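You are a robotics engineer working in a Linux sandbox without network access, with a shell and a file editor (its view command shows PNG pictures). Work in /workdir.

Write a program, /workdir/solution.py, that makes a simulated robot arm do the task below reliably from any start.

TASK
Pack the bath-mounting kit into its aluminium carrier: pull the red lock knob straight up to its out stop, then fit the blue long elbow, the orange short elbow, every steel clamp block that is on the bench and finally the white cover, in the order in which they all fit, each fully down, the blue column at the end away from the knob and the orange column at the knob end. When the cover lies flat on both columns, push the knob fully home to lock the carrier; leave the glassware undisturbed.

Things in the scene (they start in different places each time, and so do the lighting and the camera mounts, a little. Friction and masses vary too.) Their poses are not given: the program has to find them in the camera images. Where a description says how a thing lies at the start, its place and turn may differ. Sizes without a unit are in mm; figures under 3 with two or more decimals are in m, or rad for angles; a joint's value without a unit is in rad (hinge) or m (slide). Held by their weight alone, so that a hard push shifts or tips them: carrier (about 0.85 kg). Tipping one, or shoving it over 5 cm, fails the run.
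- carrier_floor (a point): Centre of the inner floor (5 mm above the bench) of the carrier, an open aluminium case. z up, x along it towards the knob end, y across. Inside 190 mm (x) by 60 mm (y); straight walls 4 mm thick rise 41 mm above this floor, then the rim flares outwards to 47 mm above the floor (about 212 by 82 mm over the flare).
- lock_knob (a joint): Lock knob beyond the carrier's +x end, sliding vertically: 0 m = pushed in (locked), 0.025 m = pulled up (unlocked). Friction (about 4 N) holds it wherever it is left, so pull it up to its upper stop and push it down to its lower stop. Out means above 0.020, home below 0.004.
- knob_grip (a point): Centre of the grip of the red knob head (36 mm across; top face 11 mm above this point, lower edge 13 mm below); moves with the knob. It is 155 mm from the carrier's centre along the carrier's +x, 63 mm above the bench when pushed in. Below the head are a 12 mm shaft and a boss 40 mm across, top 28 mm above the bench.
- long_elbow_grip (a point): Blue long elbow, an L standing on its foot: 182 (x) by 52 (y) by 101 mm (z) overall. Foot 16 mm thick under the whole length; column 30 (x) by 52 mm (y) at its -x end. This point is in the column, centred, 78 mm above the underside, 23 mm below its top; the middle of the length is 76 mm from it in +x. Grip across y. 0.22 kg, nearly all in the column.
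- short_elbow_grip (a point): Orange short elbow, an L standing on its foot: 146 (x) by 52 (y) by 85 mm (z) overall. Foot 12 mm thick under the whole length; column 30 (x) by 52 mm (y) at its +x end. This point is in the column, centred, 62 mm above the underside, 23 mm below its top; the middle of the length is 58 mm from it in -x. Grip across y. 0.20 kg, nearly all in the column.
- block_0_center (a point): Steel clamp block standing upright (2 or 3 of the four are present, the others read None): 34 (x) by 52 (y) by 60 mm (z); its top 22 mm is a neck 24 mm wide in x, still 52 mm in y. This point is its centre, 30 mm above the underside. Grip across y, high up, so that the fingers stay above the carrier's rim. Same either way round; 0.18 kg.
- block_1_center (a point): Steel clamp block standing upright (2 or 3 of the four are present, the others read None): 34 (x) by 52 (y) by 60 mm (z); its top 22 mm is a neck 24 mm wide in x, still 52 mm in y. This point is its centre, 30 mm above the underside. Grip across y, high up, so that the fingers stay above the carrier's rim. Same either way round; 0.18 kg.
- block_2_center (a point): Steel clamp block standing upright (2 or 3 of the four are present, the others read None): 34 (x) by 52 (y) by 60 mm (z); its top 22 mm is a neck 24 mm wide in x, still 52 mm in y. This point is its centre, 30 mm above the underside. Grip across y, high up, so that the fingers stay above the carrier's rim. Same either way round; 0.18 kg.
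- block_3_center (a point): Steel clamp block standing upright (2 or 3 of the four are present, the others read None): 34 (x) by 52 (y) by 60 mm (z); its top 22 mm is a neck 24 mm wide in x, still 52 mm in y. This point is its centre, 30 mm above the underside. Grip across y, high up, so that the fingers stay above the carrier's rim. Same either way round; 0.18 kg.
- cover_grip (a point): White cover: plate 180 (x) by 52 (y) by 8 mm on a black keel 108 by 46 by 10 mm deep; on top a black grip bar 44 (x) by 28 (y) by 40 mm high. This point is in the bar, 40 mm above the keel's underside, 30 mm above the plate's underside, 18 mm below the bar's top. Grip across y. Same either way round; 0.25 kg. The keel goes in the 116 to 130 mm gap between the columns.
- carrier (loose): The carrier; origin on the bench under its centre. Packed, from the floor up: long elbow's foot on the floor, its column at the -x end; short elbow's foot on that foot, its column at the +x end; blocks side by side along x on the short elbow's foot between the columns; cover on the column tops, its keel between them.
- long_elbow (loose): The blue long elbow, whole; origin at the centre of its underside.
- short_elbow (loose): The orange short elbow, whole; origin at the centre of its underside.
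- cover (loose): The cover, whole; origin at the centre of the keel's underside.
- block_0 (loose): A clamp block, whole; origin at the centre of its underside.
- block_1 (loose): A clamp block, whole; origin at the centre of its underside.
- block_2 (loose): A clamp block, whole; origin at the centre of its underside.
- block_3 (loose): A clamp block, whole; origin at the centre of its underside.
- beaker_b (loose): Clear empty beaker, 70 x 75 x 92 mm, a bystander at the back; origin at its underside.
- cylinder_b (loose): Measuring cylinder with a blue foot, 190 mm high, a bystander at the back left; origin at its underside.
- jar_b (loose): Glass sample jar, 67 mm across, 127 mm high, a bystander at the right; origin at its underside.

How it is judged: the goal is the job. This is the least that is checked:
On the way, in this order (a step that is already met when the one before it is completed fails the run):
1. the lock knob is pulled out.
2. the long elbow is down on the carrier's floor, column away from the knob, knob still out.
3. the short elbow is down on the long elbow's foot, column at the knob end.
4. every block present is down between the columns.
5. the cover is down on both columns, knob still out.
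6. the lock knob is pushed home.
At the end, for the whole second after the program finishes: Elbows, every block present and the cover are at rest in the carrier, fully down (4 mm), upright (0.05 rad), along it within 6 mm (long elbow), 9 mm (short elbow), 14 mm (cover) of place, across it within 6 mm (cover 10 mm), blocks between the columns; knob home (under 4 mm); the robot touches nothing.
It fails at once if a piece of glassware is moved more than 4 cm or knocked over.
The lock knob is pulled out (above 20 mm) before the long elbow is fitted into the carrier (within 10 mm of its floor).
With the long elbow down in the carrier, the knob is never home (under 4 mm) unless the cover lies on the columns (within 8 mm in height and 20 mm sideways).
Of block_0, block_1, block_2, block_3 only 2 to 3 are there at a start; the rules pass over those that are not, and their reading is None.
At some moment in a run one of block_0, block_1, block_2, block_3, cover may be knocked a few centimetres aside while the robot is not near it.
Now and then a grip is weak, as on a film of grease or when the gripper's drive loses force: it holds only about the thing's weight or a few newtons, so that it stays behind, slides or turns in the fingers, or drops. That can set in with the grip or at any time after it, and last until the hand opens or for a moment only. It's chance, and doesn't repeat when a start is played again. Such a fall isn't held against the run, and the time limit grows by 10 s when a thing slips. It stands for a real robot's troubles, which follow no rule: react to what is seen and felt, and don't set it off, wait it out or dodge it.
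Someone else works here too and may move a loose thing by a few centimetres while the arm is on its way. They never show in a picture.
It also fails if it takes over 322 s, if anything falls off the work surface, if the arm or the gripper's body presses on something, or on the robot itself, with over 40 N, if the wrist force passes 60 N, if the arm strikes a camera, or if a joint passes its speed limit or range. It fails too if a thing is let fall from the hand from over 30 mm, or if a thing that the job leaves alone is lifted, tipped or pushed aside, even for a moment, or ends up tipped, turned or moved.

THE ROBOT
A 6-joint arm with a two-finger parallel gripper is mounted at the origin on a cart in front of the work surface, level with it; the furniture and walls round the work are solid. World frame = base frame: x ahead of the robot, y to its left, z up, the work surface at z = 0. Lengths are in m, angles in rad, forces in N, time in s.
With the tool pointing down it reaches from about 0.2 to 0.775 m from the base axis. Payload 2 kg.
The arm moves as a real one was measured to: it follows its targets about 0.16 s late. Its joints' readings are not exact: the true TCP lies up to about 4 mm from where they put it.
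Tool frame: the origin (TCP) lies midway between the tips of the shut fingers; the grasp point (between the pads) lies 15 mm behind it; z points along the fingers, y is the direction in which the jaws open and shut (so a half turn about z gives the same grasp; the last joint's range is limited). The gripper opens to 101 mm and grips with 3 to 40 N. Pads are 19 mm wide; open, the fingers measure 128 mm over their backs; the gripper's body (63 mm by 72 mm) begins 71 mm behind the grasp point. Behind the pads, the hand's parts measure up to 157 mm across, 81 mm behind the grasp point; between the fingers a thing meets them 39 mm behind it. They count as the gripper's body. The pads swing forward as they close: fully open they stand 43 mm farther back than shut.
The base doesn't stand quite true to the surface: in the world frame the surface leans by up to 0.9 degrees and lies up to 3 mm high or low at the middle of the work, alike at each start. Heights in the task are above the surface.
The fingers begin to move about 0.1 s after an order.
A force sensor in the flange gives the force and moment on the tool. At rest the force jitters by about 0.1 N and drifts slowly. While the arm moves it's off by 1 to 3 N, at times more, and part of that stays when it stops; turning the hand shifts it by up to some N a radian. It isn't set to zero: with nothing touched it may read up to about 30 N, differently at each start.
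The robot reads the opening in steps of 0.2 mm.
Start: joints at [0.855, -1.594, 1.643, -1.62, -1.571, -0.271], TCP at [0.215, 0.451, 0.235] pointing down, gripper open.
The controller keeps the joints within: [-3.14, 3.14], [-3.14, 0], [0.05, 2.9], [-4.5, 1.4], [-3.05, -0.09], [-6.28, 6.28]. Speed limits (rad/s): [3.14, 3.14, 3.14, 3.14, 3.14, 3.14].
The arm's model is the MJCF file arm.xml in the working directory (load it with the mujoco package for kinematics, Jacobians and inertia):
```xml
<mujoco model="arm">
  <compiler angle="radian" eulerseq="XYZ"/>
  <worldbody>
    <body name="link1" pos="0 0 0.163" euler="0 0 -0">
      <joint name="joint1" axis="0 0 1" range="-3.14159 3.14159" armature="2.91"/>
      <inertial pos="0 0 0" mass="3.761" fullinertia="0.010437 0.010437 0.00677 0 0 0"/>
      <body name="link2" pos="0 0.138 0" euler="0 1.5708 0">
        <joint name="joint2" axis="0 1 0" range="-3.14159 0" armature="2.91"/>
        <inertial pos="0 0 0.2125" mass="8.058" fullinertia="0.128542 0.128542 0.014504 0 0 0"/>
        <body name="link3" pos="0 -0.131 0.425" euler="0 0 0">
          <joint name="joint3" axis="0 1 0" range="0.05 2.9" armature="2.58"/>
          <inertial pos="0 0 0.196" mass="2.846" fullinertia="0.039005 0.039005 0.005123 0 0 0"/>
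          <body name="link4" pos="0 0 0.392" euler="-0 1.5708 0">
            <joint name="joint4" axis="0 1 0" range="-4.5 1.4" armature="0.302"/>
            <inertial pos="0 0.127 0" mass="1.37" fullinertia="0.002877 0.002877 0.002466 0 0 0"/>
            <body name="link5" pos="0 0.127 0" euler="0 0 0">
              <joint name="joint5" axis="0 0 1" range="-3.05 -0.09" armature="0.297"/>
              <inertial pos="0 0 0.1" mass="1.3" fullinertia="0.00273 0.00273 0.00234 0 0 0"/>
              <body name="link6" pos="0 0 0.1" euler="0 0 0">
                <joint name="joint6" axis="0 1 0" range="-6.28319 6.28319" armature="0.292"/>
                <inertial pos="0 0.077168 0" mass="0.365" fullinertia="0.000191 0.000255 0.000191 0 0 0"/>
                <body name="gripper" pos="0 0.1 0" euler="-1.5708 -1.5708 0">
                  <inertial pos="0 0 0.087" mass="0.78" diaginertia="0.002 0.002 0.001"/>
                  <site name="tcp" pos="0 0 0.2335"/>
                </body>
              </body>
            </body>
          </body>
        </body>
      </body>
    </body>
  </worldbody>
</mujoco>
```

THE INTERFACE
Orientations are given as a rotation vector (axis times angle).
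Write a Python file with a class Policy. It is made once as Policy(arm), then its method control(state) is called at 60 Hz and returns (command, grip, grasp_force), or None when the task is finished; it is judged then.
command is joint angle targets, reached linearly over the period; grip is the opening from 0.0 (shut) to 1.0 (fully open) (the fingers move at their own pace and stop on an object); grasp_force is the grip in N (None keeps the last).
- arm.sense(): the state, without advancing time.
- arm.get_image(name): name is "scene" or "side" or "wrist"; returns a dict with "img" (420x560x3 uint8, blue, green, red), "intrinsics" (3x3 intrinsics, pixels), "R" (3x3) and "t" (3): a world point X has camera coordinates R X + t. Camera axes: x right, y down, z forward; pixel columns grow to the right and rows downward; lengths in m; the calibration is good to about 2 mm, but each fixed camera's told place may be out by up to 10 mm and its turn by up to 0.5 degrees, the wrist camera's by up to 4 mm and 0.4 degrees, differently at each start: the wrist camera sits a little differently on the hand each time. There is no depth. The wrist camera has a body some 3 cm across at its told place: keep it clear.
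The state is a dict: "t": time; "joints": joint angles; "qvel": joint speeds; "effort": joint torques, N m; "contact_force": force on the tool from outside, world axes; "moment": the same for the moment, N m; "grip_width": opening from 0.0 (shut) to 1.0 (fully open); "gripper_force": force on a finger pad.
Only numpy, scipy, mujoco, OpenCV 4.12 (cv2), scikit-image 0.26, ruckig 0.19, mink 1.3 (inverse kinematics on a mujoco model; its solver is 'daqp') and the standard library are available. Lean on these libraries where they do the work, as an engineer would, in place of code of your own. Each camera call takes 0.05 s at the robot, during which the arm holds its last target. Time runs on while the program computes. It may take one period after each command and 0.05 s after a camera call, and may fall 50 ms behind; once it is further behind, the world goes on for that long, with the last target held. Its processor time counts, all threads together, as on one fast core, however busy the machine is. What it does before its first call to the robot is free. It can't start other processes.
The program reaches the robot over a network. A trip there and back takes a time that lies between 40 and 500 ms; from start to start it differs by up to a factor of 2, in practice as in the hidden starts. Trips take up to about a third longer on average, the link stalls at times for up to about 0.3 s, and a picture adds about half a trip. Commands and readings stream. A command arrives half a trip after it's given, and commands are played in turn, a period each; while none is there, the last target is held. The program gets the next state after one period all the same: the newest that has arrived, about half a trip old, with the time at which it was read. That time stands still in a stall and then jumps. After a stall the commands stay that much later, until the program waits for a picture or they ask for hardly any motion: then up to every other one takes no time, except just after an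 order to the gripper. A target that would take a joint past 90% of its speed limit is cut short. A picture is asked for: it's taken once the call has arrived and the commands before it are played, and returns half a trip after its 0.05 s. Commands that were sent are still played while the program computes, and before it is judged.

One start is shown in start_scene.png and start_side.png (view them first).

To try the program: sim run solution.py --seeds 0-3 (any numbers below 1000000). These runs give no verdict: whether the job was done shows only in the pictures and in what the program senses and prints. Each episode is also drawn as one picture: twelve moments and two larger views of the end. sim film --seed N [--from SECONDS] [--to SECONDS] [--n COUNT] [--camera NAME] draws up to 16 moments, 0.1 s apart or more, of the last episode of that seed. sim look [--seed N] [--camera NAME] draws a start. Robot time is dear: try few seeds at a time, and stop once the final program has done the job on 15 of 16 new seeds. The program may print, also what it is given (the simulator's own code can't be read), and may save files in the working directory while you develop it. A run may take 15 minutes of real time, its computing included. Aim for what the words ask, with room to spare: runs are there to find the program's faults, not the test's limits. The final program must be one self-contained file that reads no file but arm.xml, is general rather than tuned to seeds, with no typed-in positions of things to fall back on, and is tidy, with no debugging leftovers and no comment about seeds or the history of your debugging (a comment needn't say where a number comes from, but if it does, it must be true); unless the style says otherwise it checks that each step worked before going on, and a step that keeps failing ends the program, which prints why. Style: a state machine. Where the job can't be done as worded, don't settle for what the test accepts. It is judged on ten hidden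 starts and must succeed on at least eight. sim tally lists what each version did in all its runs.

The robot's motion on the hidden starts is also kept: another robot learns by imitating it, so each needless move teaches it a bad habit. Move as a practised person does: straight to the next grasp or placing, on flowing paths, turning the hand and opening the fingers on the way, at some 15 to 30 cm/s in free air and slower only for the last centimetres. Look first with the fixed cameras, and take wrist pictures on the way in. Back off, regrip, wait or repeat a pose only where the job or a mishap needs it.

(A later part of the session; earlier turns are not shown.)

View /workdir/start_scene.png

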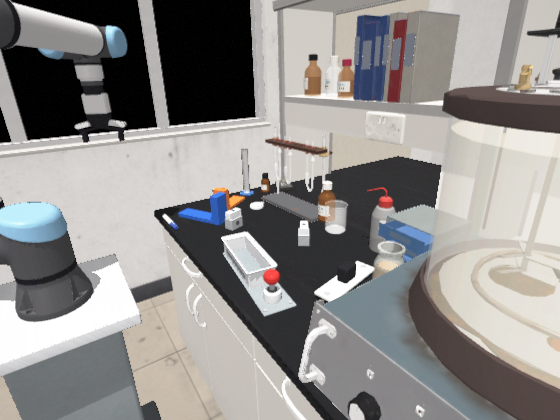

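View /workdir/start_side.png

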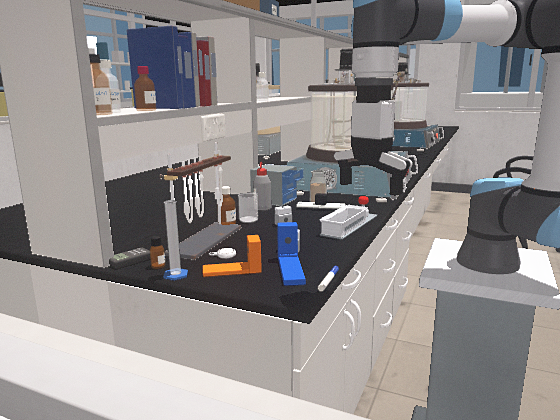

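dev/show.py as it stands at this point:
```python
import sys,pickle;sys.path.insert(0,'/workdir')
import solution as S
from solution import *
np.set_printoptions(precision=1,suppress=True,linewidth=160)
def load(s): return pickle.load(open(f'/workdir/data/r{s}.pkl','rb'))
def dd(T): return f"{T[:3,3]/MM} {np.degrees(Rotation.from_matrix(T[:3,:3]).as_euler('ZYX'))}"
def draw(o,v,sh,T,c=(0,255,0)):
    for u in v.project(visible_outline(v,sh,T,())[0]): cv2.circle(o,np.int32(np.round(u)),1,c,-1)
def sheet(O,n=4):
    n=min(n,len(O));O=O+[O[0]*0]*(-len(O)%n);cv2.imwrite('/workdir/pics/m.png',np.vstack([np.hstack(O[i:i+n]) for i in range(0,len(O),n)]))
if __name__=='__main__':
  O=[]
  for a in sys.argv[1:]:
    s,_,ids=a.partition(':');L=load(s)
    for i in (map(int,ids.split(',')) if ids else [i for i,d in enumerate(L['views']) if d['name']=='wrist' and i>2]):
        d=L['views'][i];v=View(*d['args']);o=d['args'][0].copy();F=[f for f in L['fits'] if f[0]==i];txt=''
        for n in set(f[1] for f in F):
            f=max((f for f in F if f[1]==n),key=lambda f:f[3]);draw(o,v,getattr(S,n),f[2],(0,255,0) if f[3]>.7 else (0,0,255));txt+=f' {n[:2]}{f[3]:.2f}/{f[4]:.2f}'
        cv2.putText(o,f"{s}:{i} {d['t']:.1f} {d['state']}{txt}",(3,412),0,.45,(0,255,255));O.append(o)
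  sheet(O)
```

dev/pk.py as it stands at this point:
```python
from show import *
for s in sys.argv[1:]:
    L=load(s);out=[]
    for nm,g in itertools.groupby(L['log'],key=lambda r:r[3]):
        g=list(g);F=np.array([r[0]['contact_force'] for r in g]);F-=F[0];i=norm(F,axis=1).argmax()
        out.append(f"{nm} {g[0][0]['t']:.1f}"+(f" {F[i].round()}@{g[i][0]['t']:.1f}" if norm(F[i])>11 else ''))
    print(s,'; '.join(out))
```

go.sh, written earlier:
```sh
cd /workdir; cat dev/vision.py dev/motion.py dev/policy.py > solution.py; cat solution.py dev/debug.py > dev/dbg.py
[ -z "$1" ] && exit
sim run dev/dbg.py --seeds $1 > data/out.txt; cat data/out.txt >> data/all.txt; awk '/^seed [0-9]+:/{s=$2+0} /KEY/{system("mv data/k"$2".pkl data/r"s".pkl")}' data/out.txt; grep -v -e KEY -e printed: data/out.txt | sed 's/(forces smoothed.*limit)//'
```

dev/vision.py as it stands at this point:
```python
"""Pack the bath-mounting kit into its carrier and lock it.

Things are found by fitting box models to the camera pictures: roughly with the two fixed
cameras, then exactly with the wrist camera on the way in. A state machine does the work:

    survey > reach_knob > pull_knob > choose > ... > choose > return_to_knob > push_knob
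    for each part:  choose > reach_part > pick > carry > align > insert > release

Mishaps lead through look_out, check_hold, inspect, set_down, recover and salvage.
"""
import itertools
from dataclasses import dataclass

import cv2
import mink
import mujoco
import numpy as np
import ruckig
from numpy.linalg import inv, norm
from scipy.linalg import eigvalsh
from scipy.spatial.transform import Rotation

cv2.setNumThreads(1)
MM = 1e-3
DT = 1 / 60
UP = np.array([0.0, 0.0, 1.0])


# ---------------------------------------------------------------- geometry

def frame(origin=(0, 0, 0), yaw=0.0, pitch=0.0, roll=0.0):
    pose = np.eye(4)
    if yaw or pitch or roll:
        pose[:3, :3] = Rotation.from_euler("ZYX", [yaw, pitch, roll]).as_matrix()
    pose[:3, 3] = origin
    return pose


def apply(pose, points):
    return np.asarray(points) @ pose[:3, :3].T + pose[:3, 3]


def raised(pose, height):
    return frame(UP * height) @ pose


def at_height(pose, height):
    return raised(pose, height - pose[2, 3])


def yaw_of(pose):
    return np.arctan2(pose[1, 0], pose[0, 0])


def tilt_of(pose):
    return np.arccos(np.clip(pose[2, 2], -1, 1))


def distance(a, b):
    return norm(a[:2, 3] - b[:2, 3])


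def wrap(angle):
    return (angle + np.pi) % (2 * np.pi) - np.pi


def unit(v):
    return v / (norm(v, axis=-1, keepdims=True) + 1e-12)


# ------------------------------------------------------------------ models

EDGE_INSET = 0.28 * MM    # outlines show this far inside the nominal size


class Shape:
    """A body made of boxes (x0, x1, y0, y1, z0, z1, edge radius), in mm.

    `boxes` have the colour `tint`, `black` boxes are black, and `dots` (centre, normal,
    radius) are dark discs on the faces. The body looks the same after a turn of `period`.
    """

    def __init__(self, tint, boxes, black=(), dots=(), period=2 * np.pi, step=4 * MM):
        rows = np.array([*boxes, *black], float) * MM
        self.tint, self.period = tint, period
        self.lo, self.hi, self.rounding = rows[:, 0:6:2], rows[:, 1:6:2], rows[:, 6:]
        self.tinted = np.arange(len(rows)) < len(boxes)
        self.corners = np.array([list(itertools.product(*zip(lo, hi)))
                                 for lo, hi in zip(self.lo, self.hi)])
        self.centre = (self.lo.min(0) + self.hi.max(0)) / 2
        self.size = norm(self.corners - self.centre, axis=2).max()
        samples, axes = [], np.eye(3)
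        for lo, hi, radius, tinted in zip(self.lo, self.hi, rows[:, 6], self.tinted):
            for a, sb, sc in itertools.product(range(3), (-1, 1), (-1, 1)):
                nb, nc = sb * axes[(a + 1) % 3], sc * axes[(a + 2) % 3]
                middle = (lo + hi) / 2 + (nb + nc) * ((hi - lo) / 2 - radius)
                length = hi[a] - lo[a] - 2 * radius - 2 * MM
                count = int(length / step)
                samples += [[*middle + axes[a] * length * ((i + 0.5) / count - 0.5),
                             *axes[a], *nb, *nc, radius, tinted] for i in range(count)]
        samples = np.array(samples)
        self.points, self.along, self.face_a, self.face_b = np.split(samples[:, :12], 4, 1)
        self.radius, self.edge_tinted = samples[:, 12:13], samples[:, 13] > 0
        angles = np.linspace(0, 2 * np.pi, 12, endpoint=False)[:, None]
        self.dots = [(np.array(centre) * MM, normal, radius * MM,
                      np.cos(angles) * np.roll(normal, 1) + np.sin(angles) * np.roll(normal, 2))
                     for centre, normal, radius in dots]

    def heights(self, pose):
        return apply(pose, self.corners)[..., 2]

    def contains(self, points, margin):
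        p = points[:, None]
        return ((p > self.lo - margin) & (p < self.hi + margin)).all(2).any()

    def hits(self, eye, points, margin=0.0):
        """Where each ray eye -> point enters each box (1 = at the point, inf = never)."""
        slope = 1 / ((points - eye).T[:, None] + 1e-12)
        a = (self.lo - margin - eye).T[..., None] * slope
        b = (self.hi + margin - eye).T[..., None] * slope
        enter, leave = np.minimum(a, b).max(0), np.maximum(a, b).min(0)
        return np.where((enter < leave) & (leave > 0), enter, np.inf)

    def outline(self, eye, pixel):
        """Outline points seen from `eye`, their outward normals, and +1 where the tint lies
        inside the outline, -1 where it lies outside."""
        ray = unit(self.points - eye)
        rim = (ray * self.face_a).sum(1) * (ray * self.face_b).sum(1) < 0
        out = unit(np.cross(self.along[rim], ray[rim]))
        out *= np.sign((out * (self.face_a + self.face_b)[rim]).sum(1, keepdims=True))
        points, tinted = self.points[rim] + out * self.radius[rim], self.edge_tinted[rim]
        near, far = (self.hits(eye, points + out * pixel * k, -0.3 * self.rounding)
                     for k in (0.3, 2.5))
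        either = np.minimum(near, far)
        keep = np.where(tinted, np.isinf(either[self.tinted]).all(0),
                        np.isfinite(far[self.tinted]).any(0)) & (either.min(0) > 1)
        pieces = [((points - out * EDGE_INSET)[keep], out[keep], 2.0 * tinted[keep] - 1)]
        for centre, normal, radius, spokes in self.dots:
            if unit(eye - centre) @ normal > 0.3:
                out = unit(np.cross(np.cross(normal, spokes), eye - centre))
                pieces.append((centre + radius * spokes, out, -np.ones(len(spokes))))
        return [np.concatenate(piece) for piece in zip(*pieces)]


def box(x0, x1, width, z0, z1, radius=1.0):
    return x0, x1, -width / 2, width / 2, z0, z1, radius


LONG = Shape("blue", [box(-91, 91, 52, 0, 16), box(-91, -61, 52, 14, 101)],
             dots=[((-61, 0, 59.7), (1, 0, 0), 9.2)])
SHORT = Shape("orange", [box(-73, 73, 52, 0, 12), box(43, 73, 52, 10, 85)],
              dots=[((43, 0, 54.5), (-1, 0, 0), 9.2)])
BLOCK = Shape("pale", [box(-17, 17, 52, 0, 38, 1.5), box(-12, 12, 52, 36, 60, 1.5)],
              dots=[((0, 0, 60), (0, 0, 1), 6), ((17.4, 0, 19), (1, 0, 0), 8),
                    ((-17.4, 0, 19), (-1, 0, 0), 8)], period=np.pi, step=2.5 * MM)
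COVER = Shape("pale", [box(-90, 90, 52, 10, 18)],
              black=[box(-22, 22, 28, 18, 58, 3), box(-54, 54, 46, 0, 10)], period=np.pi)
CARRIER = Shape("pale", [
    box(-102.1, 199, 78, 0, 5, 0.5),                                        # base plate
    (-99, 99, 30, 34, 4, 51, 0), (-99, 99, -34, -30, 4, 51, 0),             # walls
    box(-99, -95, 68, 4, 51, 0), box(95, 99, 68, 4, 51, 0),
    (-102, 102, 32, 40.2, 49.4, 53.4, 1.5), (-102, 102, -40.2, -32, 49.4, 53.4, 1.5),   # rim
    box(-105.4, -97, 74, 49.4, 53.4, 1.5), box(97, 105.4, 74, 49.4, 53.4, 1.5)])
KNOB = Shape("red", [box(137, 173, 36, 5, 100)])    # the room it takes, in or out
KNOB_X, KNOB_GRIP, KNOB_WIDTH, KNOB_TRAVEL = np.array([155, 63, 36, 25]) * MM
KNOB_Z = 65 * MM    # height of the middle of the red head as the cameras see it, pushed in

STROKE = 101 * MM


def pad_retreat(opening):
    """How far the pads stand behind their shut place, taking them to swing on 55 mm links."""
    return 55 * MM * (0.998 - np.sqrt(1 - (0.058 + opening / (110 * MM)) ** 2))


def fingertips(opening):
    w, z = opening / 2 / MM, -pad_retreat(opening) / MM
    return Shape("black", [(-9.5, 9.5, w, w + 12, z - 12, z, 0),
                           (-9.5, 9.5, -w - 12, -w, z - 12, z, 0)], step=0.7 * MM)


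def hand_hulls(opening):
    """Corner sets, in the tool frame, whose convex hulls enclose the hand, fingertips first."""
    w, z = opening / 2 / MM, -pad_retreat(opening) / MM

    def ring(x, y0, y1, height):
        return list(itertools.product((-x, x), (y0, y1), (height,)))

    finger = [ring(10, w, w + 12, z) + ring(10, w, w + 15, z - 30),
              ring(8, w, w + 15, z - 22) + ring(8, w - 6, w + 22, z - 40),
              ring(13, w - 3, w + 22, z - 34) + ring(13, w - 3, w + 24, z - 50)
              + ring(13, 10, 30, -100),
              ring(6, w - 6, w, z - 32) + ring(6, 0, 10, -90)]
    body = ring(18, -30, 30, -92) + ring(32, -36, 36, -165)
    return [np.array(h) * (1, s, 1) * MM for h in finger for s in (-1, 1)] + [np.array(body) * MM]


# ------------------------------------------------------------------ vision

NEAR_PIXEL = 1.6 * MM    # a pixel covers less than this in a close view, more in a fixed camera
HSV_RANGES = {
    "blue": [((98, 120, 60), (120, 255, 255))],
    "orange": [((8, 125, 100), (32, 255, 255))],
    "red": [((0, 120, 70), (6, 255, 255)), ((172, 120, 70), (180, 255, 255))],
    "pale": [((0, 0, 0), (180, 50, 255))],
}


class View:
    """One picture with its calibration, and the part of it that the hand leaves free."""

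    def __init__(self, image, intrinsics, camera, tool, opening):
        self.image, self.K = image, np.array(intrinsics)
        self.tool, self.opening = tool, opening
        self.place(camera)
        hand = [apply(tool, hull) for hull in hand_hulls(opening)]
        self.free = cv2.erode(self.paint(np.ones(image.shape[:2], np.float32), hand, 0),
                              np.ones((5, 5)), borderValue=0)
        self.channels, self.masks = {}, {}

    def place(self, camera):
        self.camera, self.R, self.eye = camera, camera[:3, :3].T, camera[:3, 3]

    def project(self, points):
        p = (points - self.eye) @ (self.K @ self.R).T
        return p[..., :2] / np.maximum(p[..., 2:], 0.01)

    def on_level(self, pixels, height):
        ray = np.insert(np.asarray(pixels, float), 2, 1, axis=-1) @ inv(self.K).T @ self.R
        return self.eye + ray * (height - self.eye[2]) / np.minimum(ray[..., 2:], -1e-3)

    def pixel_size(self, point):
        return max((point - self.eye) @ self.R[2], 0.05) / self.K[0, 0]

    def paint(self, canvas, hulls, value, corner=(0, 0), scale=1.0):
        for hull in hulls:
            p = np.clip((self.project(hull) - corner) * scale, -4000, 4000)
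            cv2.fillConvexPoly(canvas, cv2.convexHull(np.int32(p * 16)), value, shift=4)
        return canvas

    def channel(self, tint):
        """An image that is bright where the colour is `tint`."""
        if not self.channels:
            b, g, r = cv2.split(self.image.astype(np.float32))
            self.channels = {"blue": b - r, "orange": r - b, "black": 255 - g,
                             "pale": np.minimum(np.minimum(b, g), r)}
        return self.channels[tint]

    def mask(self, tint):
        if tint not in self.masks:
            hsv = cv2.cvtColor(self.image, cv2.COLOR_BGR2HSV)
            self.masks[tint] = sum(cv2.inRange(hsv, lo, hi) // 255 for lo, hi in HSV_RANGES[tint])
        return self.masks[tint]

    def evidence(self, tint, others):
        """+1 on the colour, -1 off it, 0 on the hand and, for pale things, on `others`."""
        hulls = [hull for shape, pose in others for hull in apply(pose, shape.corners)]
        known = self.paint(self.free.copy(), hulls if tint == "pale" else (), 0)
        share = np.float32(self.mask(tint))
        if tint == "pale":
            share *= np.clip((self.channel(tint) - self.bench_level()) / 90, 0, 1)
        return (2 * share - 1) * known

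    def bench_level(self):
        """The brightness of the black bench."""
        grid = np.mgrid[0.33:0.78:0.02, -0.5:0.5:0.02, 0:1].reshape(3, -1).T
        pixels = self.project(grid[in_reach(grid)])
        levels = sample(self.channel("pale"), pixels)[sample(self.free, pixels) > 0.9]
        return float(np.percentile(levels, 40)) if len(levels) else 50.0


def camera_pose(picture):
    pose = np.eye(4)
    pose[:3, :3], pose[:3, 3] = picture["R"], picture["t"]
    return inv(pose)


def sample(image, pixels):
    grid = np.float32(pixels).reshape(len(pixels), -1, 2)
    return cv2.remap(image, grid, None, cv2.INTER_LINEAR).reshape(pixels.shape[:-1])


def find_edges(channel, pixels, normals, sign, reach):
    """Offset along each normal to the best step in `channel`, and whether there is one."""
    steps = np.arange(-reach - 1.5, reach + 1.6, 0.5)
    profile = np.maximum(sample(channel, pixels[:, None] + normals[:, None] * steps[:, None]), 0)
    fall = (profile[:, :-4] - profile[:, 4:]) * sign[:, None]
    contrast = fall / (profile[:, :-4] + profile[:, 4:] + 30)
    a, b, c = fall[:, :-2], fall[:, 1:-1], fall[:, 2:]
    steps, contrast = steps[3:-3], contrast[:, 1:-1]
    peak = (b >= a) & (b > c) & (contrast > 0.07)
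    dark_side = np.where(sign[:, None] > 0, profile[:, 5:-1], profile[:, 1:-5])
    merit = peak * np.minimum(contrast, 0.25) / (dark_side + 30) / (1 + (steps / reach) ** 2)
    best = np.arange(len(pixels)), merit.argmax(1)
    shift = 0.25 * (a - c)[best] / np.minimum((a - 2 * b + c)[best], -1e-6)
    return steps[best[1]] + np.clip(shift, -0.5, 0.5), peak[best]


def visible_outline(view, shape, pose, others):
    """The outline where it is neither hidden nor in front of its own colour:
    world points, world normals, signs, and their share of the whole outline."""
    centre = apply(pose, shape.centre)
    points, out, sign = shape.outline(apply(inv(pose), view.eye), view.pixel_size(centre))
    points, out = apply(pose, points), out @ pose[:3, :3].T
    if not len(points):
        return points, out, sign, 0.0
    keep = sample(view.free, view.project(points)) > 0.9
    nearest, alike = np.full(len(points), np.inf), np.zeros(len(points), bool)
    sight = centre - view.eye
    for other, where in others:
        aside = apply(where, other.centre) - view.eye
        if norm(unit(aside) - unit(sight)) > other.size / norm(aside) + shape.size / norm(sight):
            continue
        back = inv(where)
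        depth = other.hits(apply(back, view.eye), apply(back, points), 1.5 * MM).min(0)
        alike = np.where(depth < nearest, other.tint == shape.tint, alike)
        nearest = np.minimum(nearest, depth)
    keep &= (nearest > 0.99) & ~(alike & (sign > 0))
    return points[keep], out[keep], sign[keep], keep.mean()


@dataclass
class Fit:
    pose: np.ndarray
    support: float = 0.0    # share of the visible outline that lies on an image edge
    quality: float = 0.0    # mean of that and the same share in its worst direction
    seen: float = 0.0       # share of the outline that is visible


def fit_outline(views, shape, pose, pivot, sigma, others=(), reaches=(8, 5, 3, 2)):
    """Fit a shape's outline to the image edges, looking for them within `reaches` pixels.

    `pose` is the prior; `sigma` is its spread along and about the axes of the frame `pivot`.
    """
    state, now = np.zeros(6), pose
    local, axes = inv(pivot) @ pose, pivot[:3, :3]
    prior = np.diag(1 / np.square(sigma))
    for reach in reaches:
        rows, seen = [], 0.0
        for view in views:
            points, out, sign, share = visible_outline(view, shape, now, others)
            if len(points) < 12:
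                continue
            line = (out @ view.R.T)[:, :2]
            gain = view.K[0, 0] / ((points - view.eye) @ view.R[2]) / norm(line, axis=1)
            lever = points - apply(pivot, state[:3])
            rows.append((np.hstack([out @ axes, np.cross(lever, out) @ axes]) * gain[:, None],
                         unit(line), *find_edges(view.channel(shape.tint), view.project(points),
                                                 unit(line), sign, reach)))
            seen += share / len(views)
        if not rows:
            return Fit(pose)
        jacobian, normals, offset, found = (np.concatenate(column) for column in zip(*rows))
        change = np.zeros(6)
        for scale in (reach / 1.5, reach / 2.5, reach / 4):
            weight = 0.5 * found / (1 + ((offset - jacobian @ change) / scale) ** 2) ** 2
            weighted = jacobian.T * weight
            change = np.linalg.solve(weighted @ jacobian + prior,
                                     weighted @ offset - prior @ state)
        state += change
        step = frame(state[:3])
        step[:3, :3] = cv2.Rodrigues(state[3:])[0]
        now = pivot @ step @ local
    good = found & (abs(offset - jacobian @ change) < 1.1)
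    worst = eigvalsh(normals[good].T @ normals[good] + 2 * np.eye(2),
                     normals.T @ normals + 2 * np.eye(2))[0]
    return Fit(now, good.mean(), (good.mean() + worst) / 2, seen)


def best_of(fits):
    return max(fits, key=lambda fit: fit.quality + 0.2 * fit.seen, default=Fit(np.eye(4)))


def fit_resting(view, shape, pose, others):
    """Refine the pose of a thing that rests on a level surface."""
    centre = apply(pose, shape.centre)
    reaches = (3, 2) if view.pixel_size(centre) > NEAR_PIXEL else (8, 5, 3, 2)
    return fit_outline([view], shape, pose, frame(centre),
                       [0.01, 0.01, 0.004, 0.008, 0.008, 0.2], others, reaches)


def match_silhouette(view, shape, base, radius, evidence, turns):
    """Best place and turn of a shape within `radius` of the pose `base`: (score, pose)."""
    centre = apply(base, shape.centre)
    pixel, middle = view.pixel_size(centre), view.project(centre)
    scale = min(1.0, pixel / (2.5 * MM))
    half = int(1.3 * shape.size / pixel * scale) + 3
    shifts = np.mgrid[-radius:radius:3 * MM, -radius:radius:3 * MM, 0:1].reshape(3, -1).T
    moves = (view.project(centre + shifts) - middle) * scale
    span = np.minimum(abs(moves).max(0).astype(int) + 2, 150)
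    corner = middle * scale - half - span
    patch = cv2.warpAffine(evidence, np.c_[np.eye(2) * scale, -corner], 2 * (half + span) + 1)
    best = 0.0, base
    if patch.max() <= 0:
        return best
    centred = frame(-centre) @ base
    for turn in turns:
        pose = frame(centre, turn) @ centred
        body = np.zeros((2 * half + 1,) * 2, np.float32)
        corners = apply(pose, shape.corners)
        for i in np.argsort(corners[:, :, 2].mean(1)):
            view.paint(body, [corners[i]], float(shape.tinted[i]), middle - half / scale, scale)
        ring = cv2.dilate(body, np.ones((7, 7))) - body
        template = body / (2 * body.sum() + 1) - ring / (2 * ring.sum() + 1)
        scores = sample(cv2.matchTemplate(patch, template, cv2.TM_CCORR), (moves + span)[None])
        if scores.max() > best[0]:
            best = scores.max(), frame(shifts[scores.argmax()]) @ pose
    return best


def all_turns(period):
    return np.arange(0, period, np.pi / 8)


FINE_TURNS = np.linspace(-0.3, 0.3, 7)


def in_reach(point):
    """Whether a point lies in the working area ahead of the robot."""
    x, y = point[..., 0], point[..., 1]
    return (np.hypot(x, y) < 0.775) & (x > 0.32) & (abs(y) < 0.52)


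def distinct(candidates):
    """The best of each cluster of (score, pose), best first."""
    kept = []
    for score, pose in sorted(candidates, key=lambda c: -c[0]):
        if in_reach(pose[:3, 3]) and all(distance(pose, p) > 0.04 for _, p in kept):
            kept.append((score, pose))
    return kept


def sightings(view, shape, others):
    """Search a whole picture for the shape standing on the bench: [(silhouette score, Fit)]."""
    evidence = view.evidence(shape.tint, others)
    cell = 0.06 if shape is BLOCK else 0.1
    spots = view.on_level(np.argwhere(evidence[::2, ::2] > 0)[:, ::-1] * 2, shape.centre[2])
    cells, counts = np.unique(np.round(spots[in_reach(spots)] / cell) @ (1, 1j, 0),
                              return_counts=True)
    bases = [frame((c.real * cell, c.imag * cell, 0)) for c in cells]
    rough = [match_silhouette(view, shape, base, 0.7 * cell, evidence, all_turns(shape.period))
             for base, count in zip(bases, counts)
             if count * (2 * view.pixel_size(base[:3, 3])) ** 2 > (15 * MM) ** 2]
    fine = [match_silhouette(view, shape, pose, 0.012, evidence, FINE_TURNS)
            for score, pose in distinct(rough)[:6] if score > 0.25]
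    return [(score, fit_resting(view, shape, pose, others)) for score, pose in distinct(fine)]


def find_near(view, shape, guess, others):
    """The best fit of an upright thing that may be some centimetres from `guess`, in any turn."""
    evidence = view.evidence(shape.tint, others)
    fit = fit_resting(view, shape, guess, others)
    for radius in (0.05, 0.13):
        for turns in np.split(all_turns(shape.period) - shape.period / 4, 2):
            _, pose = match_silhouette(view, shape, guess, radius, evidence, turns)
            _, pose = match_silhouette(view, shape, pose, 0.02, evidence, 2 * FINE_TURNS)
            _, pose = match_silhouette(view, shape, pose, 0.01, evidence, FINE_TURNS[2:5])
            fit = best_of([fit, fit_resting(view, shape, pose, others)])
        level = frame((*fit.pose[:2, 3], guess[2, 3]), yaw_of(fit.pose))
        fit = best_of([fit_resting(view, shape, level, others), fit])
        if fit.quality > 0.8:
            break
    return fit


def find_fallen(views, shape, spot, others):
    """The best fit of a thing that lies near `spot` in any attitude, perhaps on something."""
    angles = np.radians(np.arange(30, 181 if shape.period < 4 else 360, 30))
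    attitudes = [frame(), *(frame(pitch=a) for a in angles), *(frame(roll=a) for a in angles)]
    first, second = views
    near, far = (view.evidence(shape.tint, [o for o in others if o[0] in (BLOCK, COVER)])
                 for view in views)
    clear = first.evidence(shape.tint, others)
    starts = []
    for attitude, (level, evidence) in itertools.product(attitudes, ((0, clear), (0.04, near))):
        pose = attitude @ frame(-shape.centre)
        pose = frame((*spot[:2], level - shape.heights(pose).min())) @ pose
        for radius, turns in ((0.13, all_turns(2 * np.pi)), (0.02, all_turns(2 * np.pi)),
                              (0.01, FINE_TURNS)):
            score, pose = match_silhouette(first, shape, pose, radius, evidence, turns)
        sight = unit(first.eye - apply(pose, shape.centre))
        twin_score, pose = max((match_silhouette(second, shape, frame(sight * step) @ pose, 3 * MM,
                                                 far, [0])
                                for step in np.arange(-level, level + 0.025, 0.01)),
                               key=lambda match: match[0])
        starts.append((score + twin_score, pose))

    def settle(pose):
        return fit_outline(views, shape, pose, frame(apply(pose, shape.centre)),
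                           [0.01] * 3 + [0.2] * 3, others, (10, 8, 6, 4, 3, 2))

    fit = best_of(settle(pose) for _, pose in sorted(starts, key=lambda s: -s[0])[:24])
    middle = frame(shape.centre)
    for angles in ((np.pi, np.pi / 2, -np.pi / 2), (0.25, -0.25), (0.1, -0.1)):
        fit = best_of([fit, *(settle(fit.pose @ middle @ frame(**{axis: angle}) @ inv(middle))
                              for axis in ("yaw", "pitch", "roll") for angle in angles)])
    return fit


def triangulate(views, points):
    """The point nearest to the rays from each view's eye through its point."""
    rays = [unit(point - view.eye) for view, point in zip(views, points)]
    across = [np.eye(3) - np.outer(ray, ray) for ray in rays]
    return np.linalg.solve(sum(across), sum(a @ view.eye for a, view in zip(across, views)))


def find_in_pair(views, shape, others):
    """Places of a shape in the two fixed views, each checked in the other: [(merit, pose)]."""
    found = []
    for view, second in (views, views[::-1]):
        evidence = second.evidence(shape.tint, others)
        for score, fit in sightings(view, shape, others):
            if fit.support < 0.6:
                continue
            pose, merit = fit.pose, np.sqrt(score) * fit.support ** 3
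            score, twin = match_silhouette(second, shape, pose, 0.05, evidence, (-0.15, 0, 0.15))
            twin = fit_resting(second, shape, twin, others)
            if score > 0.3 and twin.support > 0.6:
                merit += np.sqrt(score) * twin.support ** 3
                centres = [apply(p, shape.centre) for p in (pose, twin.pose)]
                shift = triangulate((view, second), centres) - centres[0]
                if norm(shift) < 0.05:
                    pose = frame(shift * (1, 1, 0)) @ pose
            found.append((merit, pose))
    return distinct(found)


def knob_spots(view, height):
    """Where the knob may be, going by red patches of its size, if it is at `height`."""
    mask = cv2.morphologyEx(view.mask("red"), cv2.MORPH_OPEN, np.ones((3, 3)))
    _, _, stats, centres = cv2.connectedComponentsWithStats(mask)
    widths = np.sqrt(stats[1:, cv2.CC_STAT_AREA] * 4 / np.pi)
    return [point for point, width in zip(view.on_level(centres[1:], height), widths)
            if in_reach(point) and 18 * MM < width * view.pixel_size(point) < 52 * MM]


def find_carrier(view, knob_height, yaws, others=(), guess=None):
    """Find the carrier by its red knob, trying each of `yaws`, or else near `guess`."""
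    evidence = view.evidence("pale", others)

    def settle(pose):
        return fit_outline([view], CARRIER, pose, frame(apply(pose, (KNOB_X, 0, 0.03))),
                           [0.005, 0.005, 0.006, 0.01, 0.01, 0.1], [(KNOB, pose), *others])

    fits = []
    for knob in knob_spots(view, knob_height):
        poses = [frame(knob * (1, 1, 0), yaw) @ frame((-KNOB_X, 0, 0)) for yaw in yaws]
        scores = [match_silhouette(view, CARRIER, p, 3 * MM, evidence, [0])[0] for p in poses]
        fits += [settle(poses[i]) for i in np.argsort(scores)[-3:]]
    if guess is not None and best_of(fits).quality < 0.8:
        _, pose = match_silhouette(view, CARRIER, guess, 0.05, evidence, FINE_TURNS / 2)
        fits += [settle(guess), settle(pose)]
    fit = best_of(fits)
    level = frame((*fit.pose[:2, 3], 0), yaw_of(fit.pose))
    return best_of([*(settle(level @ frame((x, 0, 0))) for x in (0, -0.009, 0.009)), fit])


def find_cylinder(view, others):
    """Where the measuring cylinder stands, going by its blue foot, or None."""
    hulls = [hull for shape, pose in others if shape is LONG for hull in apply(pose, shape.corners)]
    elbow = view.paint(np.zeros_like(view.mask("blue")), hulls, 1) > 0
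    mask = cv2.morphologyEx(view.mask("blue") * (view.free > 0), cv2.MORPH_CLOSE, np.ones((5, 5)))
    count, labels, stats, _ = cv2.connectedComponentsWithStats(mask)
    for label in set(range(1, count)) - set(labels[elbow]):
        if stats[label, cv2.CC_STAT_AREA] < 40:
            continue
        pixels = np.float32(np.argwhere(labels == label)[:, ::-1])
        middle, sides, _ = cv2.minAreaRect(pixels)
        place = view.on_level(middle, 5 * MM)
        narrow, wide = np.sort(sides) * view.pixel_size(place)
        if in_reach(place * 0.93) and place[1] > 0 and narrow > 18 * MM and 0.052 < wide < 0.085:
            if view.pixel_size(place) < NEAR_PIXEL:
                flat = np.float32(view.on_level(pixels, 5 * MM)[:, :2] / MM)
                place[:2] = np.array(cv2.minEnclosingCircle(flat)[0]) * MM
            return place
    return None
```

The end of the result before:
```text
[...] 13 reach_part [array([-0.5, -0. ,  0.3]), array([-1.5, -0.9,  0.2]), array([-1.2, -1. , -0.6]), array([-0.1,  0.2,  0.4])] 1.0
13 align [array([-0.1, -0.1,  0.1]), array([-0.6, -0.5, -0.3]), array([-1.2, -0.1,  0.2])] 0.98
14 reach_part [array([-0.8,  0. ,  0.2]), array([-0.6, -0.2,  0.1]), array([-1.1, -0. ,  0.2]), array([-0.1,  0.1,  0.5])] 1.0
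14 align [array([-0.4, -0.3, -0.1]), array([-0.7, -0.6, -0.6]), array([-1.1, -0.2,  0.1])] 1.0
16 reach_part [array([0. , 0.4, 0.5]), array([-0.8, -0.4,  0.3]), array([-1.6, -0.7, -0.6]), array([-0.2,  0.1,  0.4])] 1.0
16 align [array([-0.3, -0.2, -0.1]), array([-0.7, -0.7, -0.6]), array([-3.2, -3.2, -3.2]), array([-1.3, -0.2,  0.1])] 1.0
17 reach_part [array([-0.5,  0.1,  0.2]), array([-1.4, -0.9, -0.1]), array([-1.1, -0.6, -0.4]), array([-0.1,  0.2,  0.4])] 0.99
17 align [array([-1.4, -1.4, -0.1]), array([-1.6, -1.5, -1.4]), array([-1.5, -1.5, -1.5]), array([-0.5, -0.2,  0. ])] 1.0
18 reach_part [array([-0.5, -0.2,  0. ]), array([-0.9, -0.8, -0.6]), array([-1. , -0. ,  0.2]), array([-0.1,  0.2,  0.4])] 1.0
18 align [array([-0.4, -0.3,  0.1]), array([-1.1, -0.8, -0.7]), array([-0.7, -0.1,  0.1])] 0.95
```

```bash
cd /workdir; sed -i 's/box(-22, 22, 28, 18, 58, 3)/box(-22, 22, 28, 16, 58, 5)/' dev/vision.py; cat > dev/end.py <<'E'
from show import *
O=[]
for s in sys.argv[1:]:
    V=load(s)['views'];I=[d['args'][0] for d in V]
    if V[-1]['state']!='end': print(s,'no end');continue
    a=cv2.putText(I[-3][135:345,140:430].copy(),s,(5,20),0,.7,(0,0,255),2)
    O.append(np.hstack([a,cv2.absdiff(I[0],I[-3])[135:345,140:430],cv2.absdiff(I[1],I[-2])[130:340,110:400],cv2.resize(I[-1][:300,130:400],(189,210))]))
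sheet(O,2)
E
bash dev/go.sh 15,30,46,24,40,23 | grep -v drawn; python dev/end.py 15 30 46 24 40 23
```

View /workdir/pics/m.png

```text
seed 15: ran (55.61 s, 2.47 s of it while the program computed)
  peaks : {'wrist_N': 25.32, 'joint_speed': 0.64}; upsets: ['cover knocked at 35.2 s']
      v11 hold clamp block 0.97 0.97 [ 0.2 -0.2 -3. ] [-0.  -1.  -0.1]
    The kit is packed and locked.
    k-5.0 k19.7 h0.98 c0.82 [lo -0.8] h1.00 c1.00 [sh -0.7] h0.97 c1.00 [cl -0.8] h0.96 c1.00 [cl -1.6] h0.83 c1.00 [co 0.0] c1.00 k21.0 k-3.1
seed 30: ran (57.65 s, 2.91 s of it while the program computed)
  peaks : {'wrist_N': 25.07, 'joint_speed': 0.66}
    11.0 s: the grip on the long elbow gave way
      v7 hold long elbow 1.00 1.00 [-0.8  0.2 -4.3] [0.1 1.  0.1]
      11.3 v7 check_hold -> recover [511.3 145.    4. ] [148.3   1.1   0.3]
      not seated long elbow [-154.5   93.3    1.4] [-123.8   -0.3    0.3]
      11.7 v8 recover -> pick [511.  145.2   3.2] [148.4   0.    0.4]
      carrier align [423.  -12.6   2.2] [-87.8  -0.3   0.2]
    The kit is packed and locked.
    k-0.6 k24.3 h1.00 [lo -3.9] h1.00 c0.82 [lo 0.0] h1.00 c1.00 [sh 2.0] h1.00 c1.00 [cl 0.5] h0.98 c1.00 [cl 0.5] h1.00 c1.00 [co 2.1] c1.00 k24.2 k0.0
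seed 46: ran (55.58 s, 4.56 s of it while the program computed)
  peaks : {'wrist_N': 23.62, 'joint_speed': 0.62}
    39.7 s: the next part is hidden from the fixed cameras
      41.5 v16 look_out -> reach_part [ 577.6 -370.3    5.6] [19.3 -0.1 -0.1]
    The kit is packed and locked.
    k-0.3 k24.4 h1.00 c1.00 [lo 0.5] h1.00 c1.00 [sh 1.1] h0.96 c1.00 [cl -0.4] h0.96 c1.00 [cl 0.3] h0.89 c0.83 [co 1.2] c1.00 k24.4 k0.1
seed 24: ran (64.15 s, 2.22 s of it while the program computed)
  peaks : {'wrist_N': 23.42, 'joint_speed': 0.66}; upsets: ['long_elbow was moved 35 mm at 2.3 s', 'block_2 knocked at 30.7 s']
      v9 hold short elbow 0.94 0.94 [ 2.6 -0.1 -7.9] [ 0.  -2.8 -0. ]
    The kit is packed and locked.
    k-1.6 k23.0 h1.00 c1.00 [lo 0.8] h0.94 c1.00 [sh 0.9] h0.70 c1.00 [cl -2.0] h1.00 c1.00 [cl -0.5] h0.96 c1.00 [cl 1.4] h1.00 c1.00 [co 1.3] c1.00 k23.3 k-0.7
seed 40: ran (56.78 s, 2.79 s of it while the program computed)
  peaks : {'wrist_N': 24.8, 'joint_speed': 0.65}; upsets: ['block_2 knocked at 19.4 s']
    The kit is packed and locked.
    k-4.1 k20.8 h1.00 c1.00 [lo -1.1] h1.00 c1.00 [sh -1.2] h0.82 c1.00 [cl 3.6] h0.98 c1.00 [cl 0.6] h0.94 c0.92 [co 0.9] c1.00 k21.0 k-3.2
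seed 23: ran (55.64 s, 3.49 s of it while the program computed)
  peaks : {'wrist_N': 22.41, 'joint_speed': 0.65}; upsets: ['long_elbow was moved 27 mm at 4.2 s', 'cover knocked at 34.0 s']
    The kit is packed and locked.
    k-2.7 k21.9 h1.00 c1.00 [lo 0.0] h1.00 c1.00 [sh 1.4] h0.73 c1.00 [cl 0.6] h1.00 c1.00 [cl -0.8] h0.93 c1.00 [co 2.4] c1.00 k21.9 k-2.0
6 run
```

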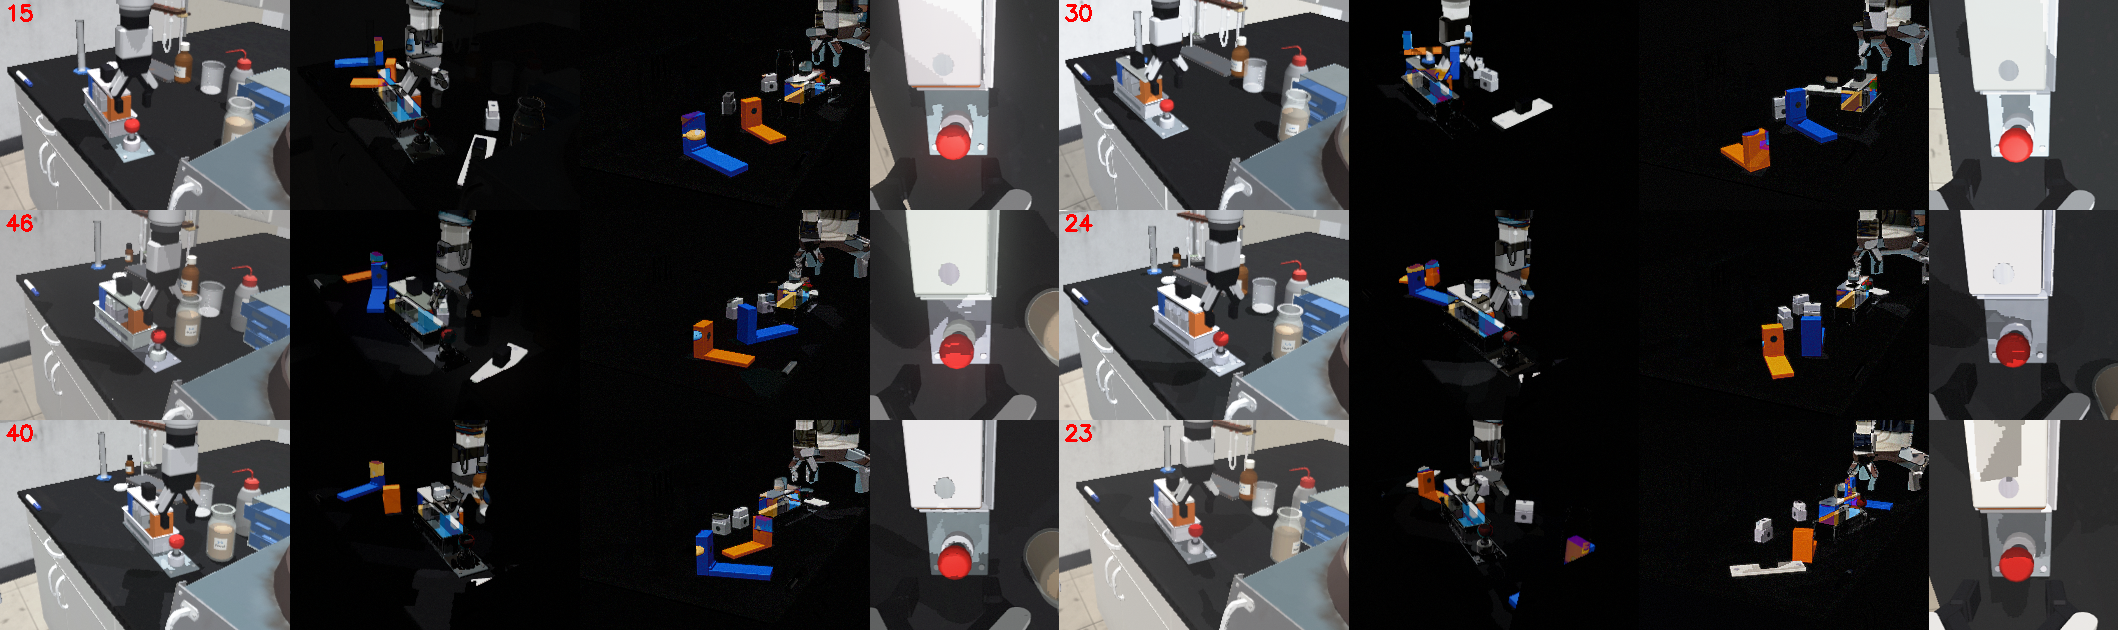

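```bash
cd /workdir/dev; python - <<'E'
from show import *
V=load(15)['views'];S=[d for d in V if d['name']=='scene'];print([d['t'] for d in S])
O=[cv2.resize(cv2.convertScaleAbs(cv2.absdiff(a['args'][0],b['args'][0])[150:360,200:480],alpha=3),(560,420)) for a,b in zip(S,S[1:])]
O+=[d['args'][0] for d in V if d['part']=='cover' and d['state']=='reach_part']
sheet(O)
E
python pk.py 15 24
```

View /workdir/pics/m.png

```text
[0.1167, 41.6583, 53.925]
15 survey 0.0; reach_knob 0.6; pull_knob 3.3; choose 7.2; reach_part 7.5; pick 10.5; carry 12.2; align 15.5; insert 15.6 [-4.  3. 14.]@17.9; release 17.9 [  4.  -2. -14.]@18.1; choose 18.1; reach_part 18.1; pick 20.0; carry 21.3 [  3.   1. -21.]@21.8; align 23.3; insert 23.5; release 25.4; choose 25.6; reach_part 25.6; pick 27.5; carry 29.0; align 30.8; insert 31.0; release 33.3; choose 33.5; reach_part 33.5; pick 35.3; carry 36.8; align 38.7; insert 38.8; release 41.2; choose 41.5; reach_part 42.1; pick 43.9; carry 45.6; align 47.8; insert 48.0; release 49.0 [-3.  2. 14.]@49.1; return_to_knob 49.2; push_knob 50.3 [-8.  8. 25.]@52.6
24 survey 0.0; reach_knob 0.7; pull_knob 3.5; choose 7.3; reach_part 7.5; pick 10.0; carry 11.8; align 13.8; insert 14.0; release 16.1 [  3.  -0. -11.]@16.4; choose 16.4; reach_part 16.4; pick 18.6; carry 20.1 [  2.   2. -17.]@20.6; align 22.8; insert 23.2; release 25.1 [-4.  2. 13.]@25.2; choose 25.3; reach_part 25.3; pick 27.7; carry 29.2; align 30.7; insert 31.0; release 33.5; choose 33.7; reach_part 33.7; pick 35.5 [-3.  3. 13.]@37.0; carry 37.0; align 38.7; insert 38.9; release 41.2; choose 41.5; reach_part 41.5; pick 43.4; carry 45.0; align 47.2; insert 47.5; release 49.9 [-2. -0. 15.]@50.2; choose 50.3; reach_part 50.3; pick 51.9; carry 53.8; align 55.8; insert 56.0; release 57.0 [-5.  2. 19.]@57.2; return_to_knob 57.3; push_knob 58.4 [-7.  5. 23.]@61.0
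```

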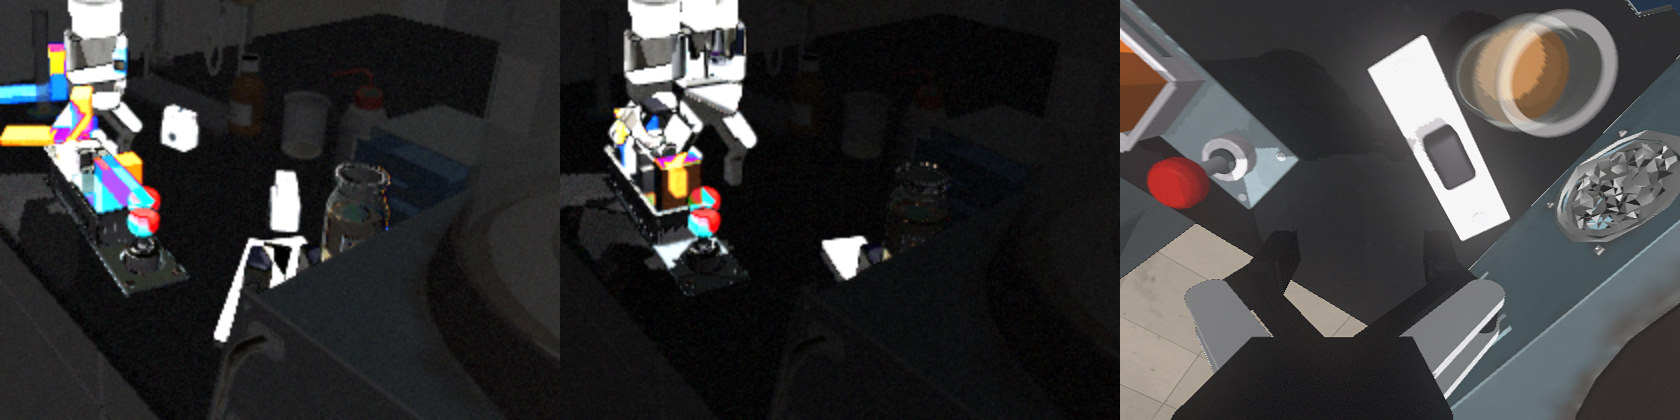

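```bash
cd /workdir/dev; cat >> vision.py <<'E'


def clutter(view, points, others):
    """The share of bench `points` at which the picture shows the edge of something unknown."""
    light = cv2.GaussianBlur(view.image.max(2), (3, 3), 0)
    kernel = np.ones((5, 5))
    edges = ((cv2.morphologyEx(light, cv2.MORPH_GRADIENT, kernel) > 24)
             & (cv2.dilate(light, kernel) > view.bench_level() + 30))
    hulls = [hull for shape, pose in others for hull in apply(pose, shape.corners)]
    unknown = cv2.erode(view.paint(view.free.copy(), hulls, 0), np.ones((13, 13)))
    return sample(edges * unknown, view.project(points)).mean()
E
bash go.sh; python - <<'E'
from show import *
import glob
SH={'long elbow':LONG,'short elbow':SHORT,'cover':COVER,'clamp block':BLOCK};G={LONG:-.076,SHORT:.058};R=[]
for fn in glob.glob('../data/r[0-9]*.pkl'):
    s=fn[9:-4];L=load(s)
    for i,d in enumerate(L['views']):
        if d['state']!='reach_part': continue
        sh=SH[d['part']];F=[f for f in L['fits'] if f[0]==i and getattr(S,f[1]) is sh and distance(f[2],[P for n,P,pk,c in d['parts'] if c][0])<.07]
        if not F: continue
        f=max(F,key=lambda f:f[3])
        if f[3]<.8: continue
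        v=View(*d['args']);w=.028 if sh is COVER else .052;r=w/2+.032
        p=apply(f[2],np.mgrid[-.015:.0151:.002,-r:r:.002,0:1].reshape(3,-1).T+(G.get(sh,0),0,0))
        c=clutter(v,p,[(sh,f[2]),(CARRIER,d['carrier']),(KNOB,d['carrier'])]+[(SH[n],P) for n,P,pk,c in d['parts'] if P is not None and not c])
        o=v.image.copy();cv2.polylines(o,[cv2.convexHull(np.int32(v.project(p)))],1,(0,0,255));cv2.putText(o,f'{s}:{i} {c:.3f}',(5,410),0,.7,(0,255,255));R.append((c,o))
R.sort(key=lambda r:-r[0]);print(len(R),[round(float(r[0]),3) for r in R[:16]]);sheet([r[1] for r in R[:8]])
E
```

View /workdir/pics/m.png

```text
109 [0.042, 0.039, 0.035, 0.03, 0.03, 0.018, 0.011, 0.007, 0.001, 0.0, 0.0, 0.0, 0.0, 0.0, 0.0, 0.0]
```

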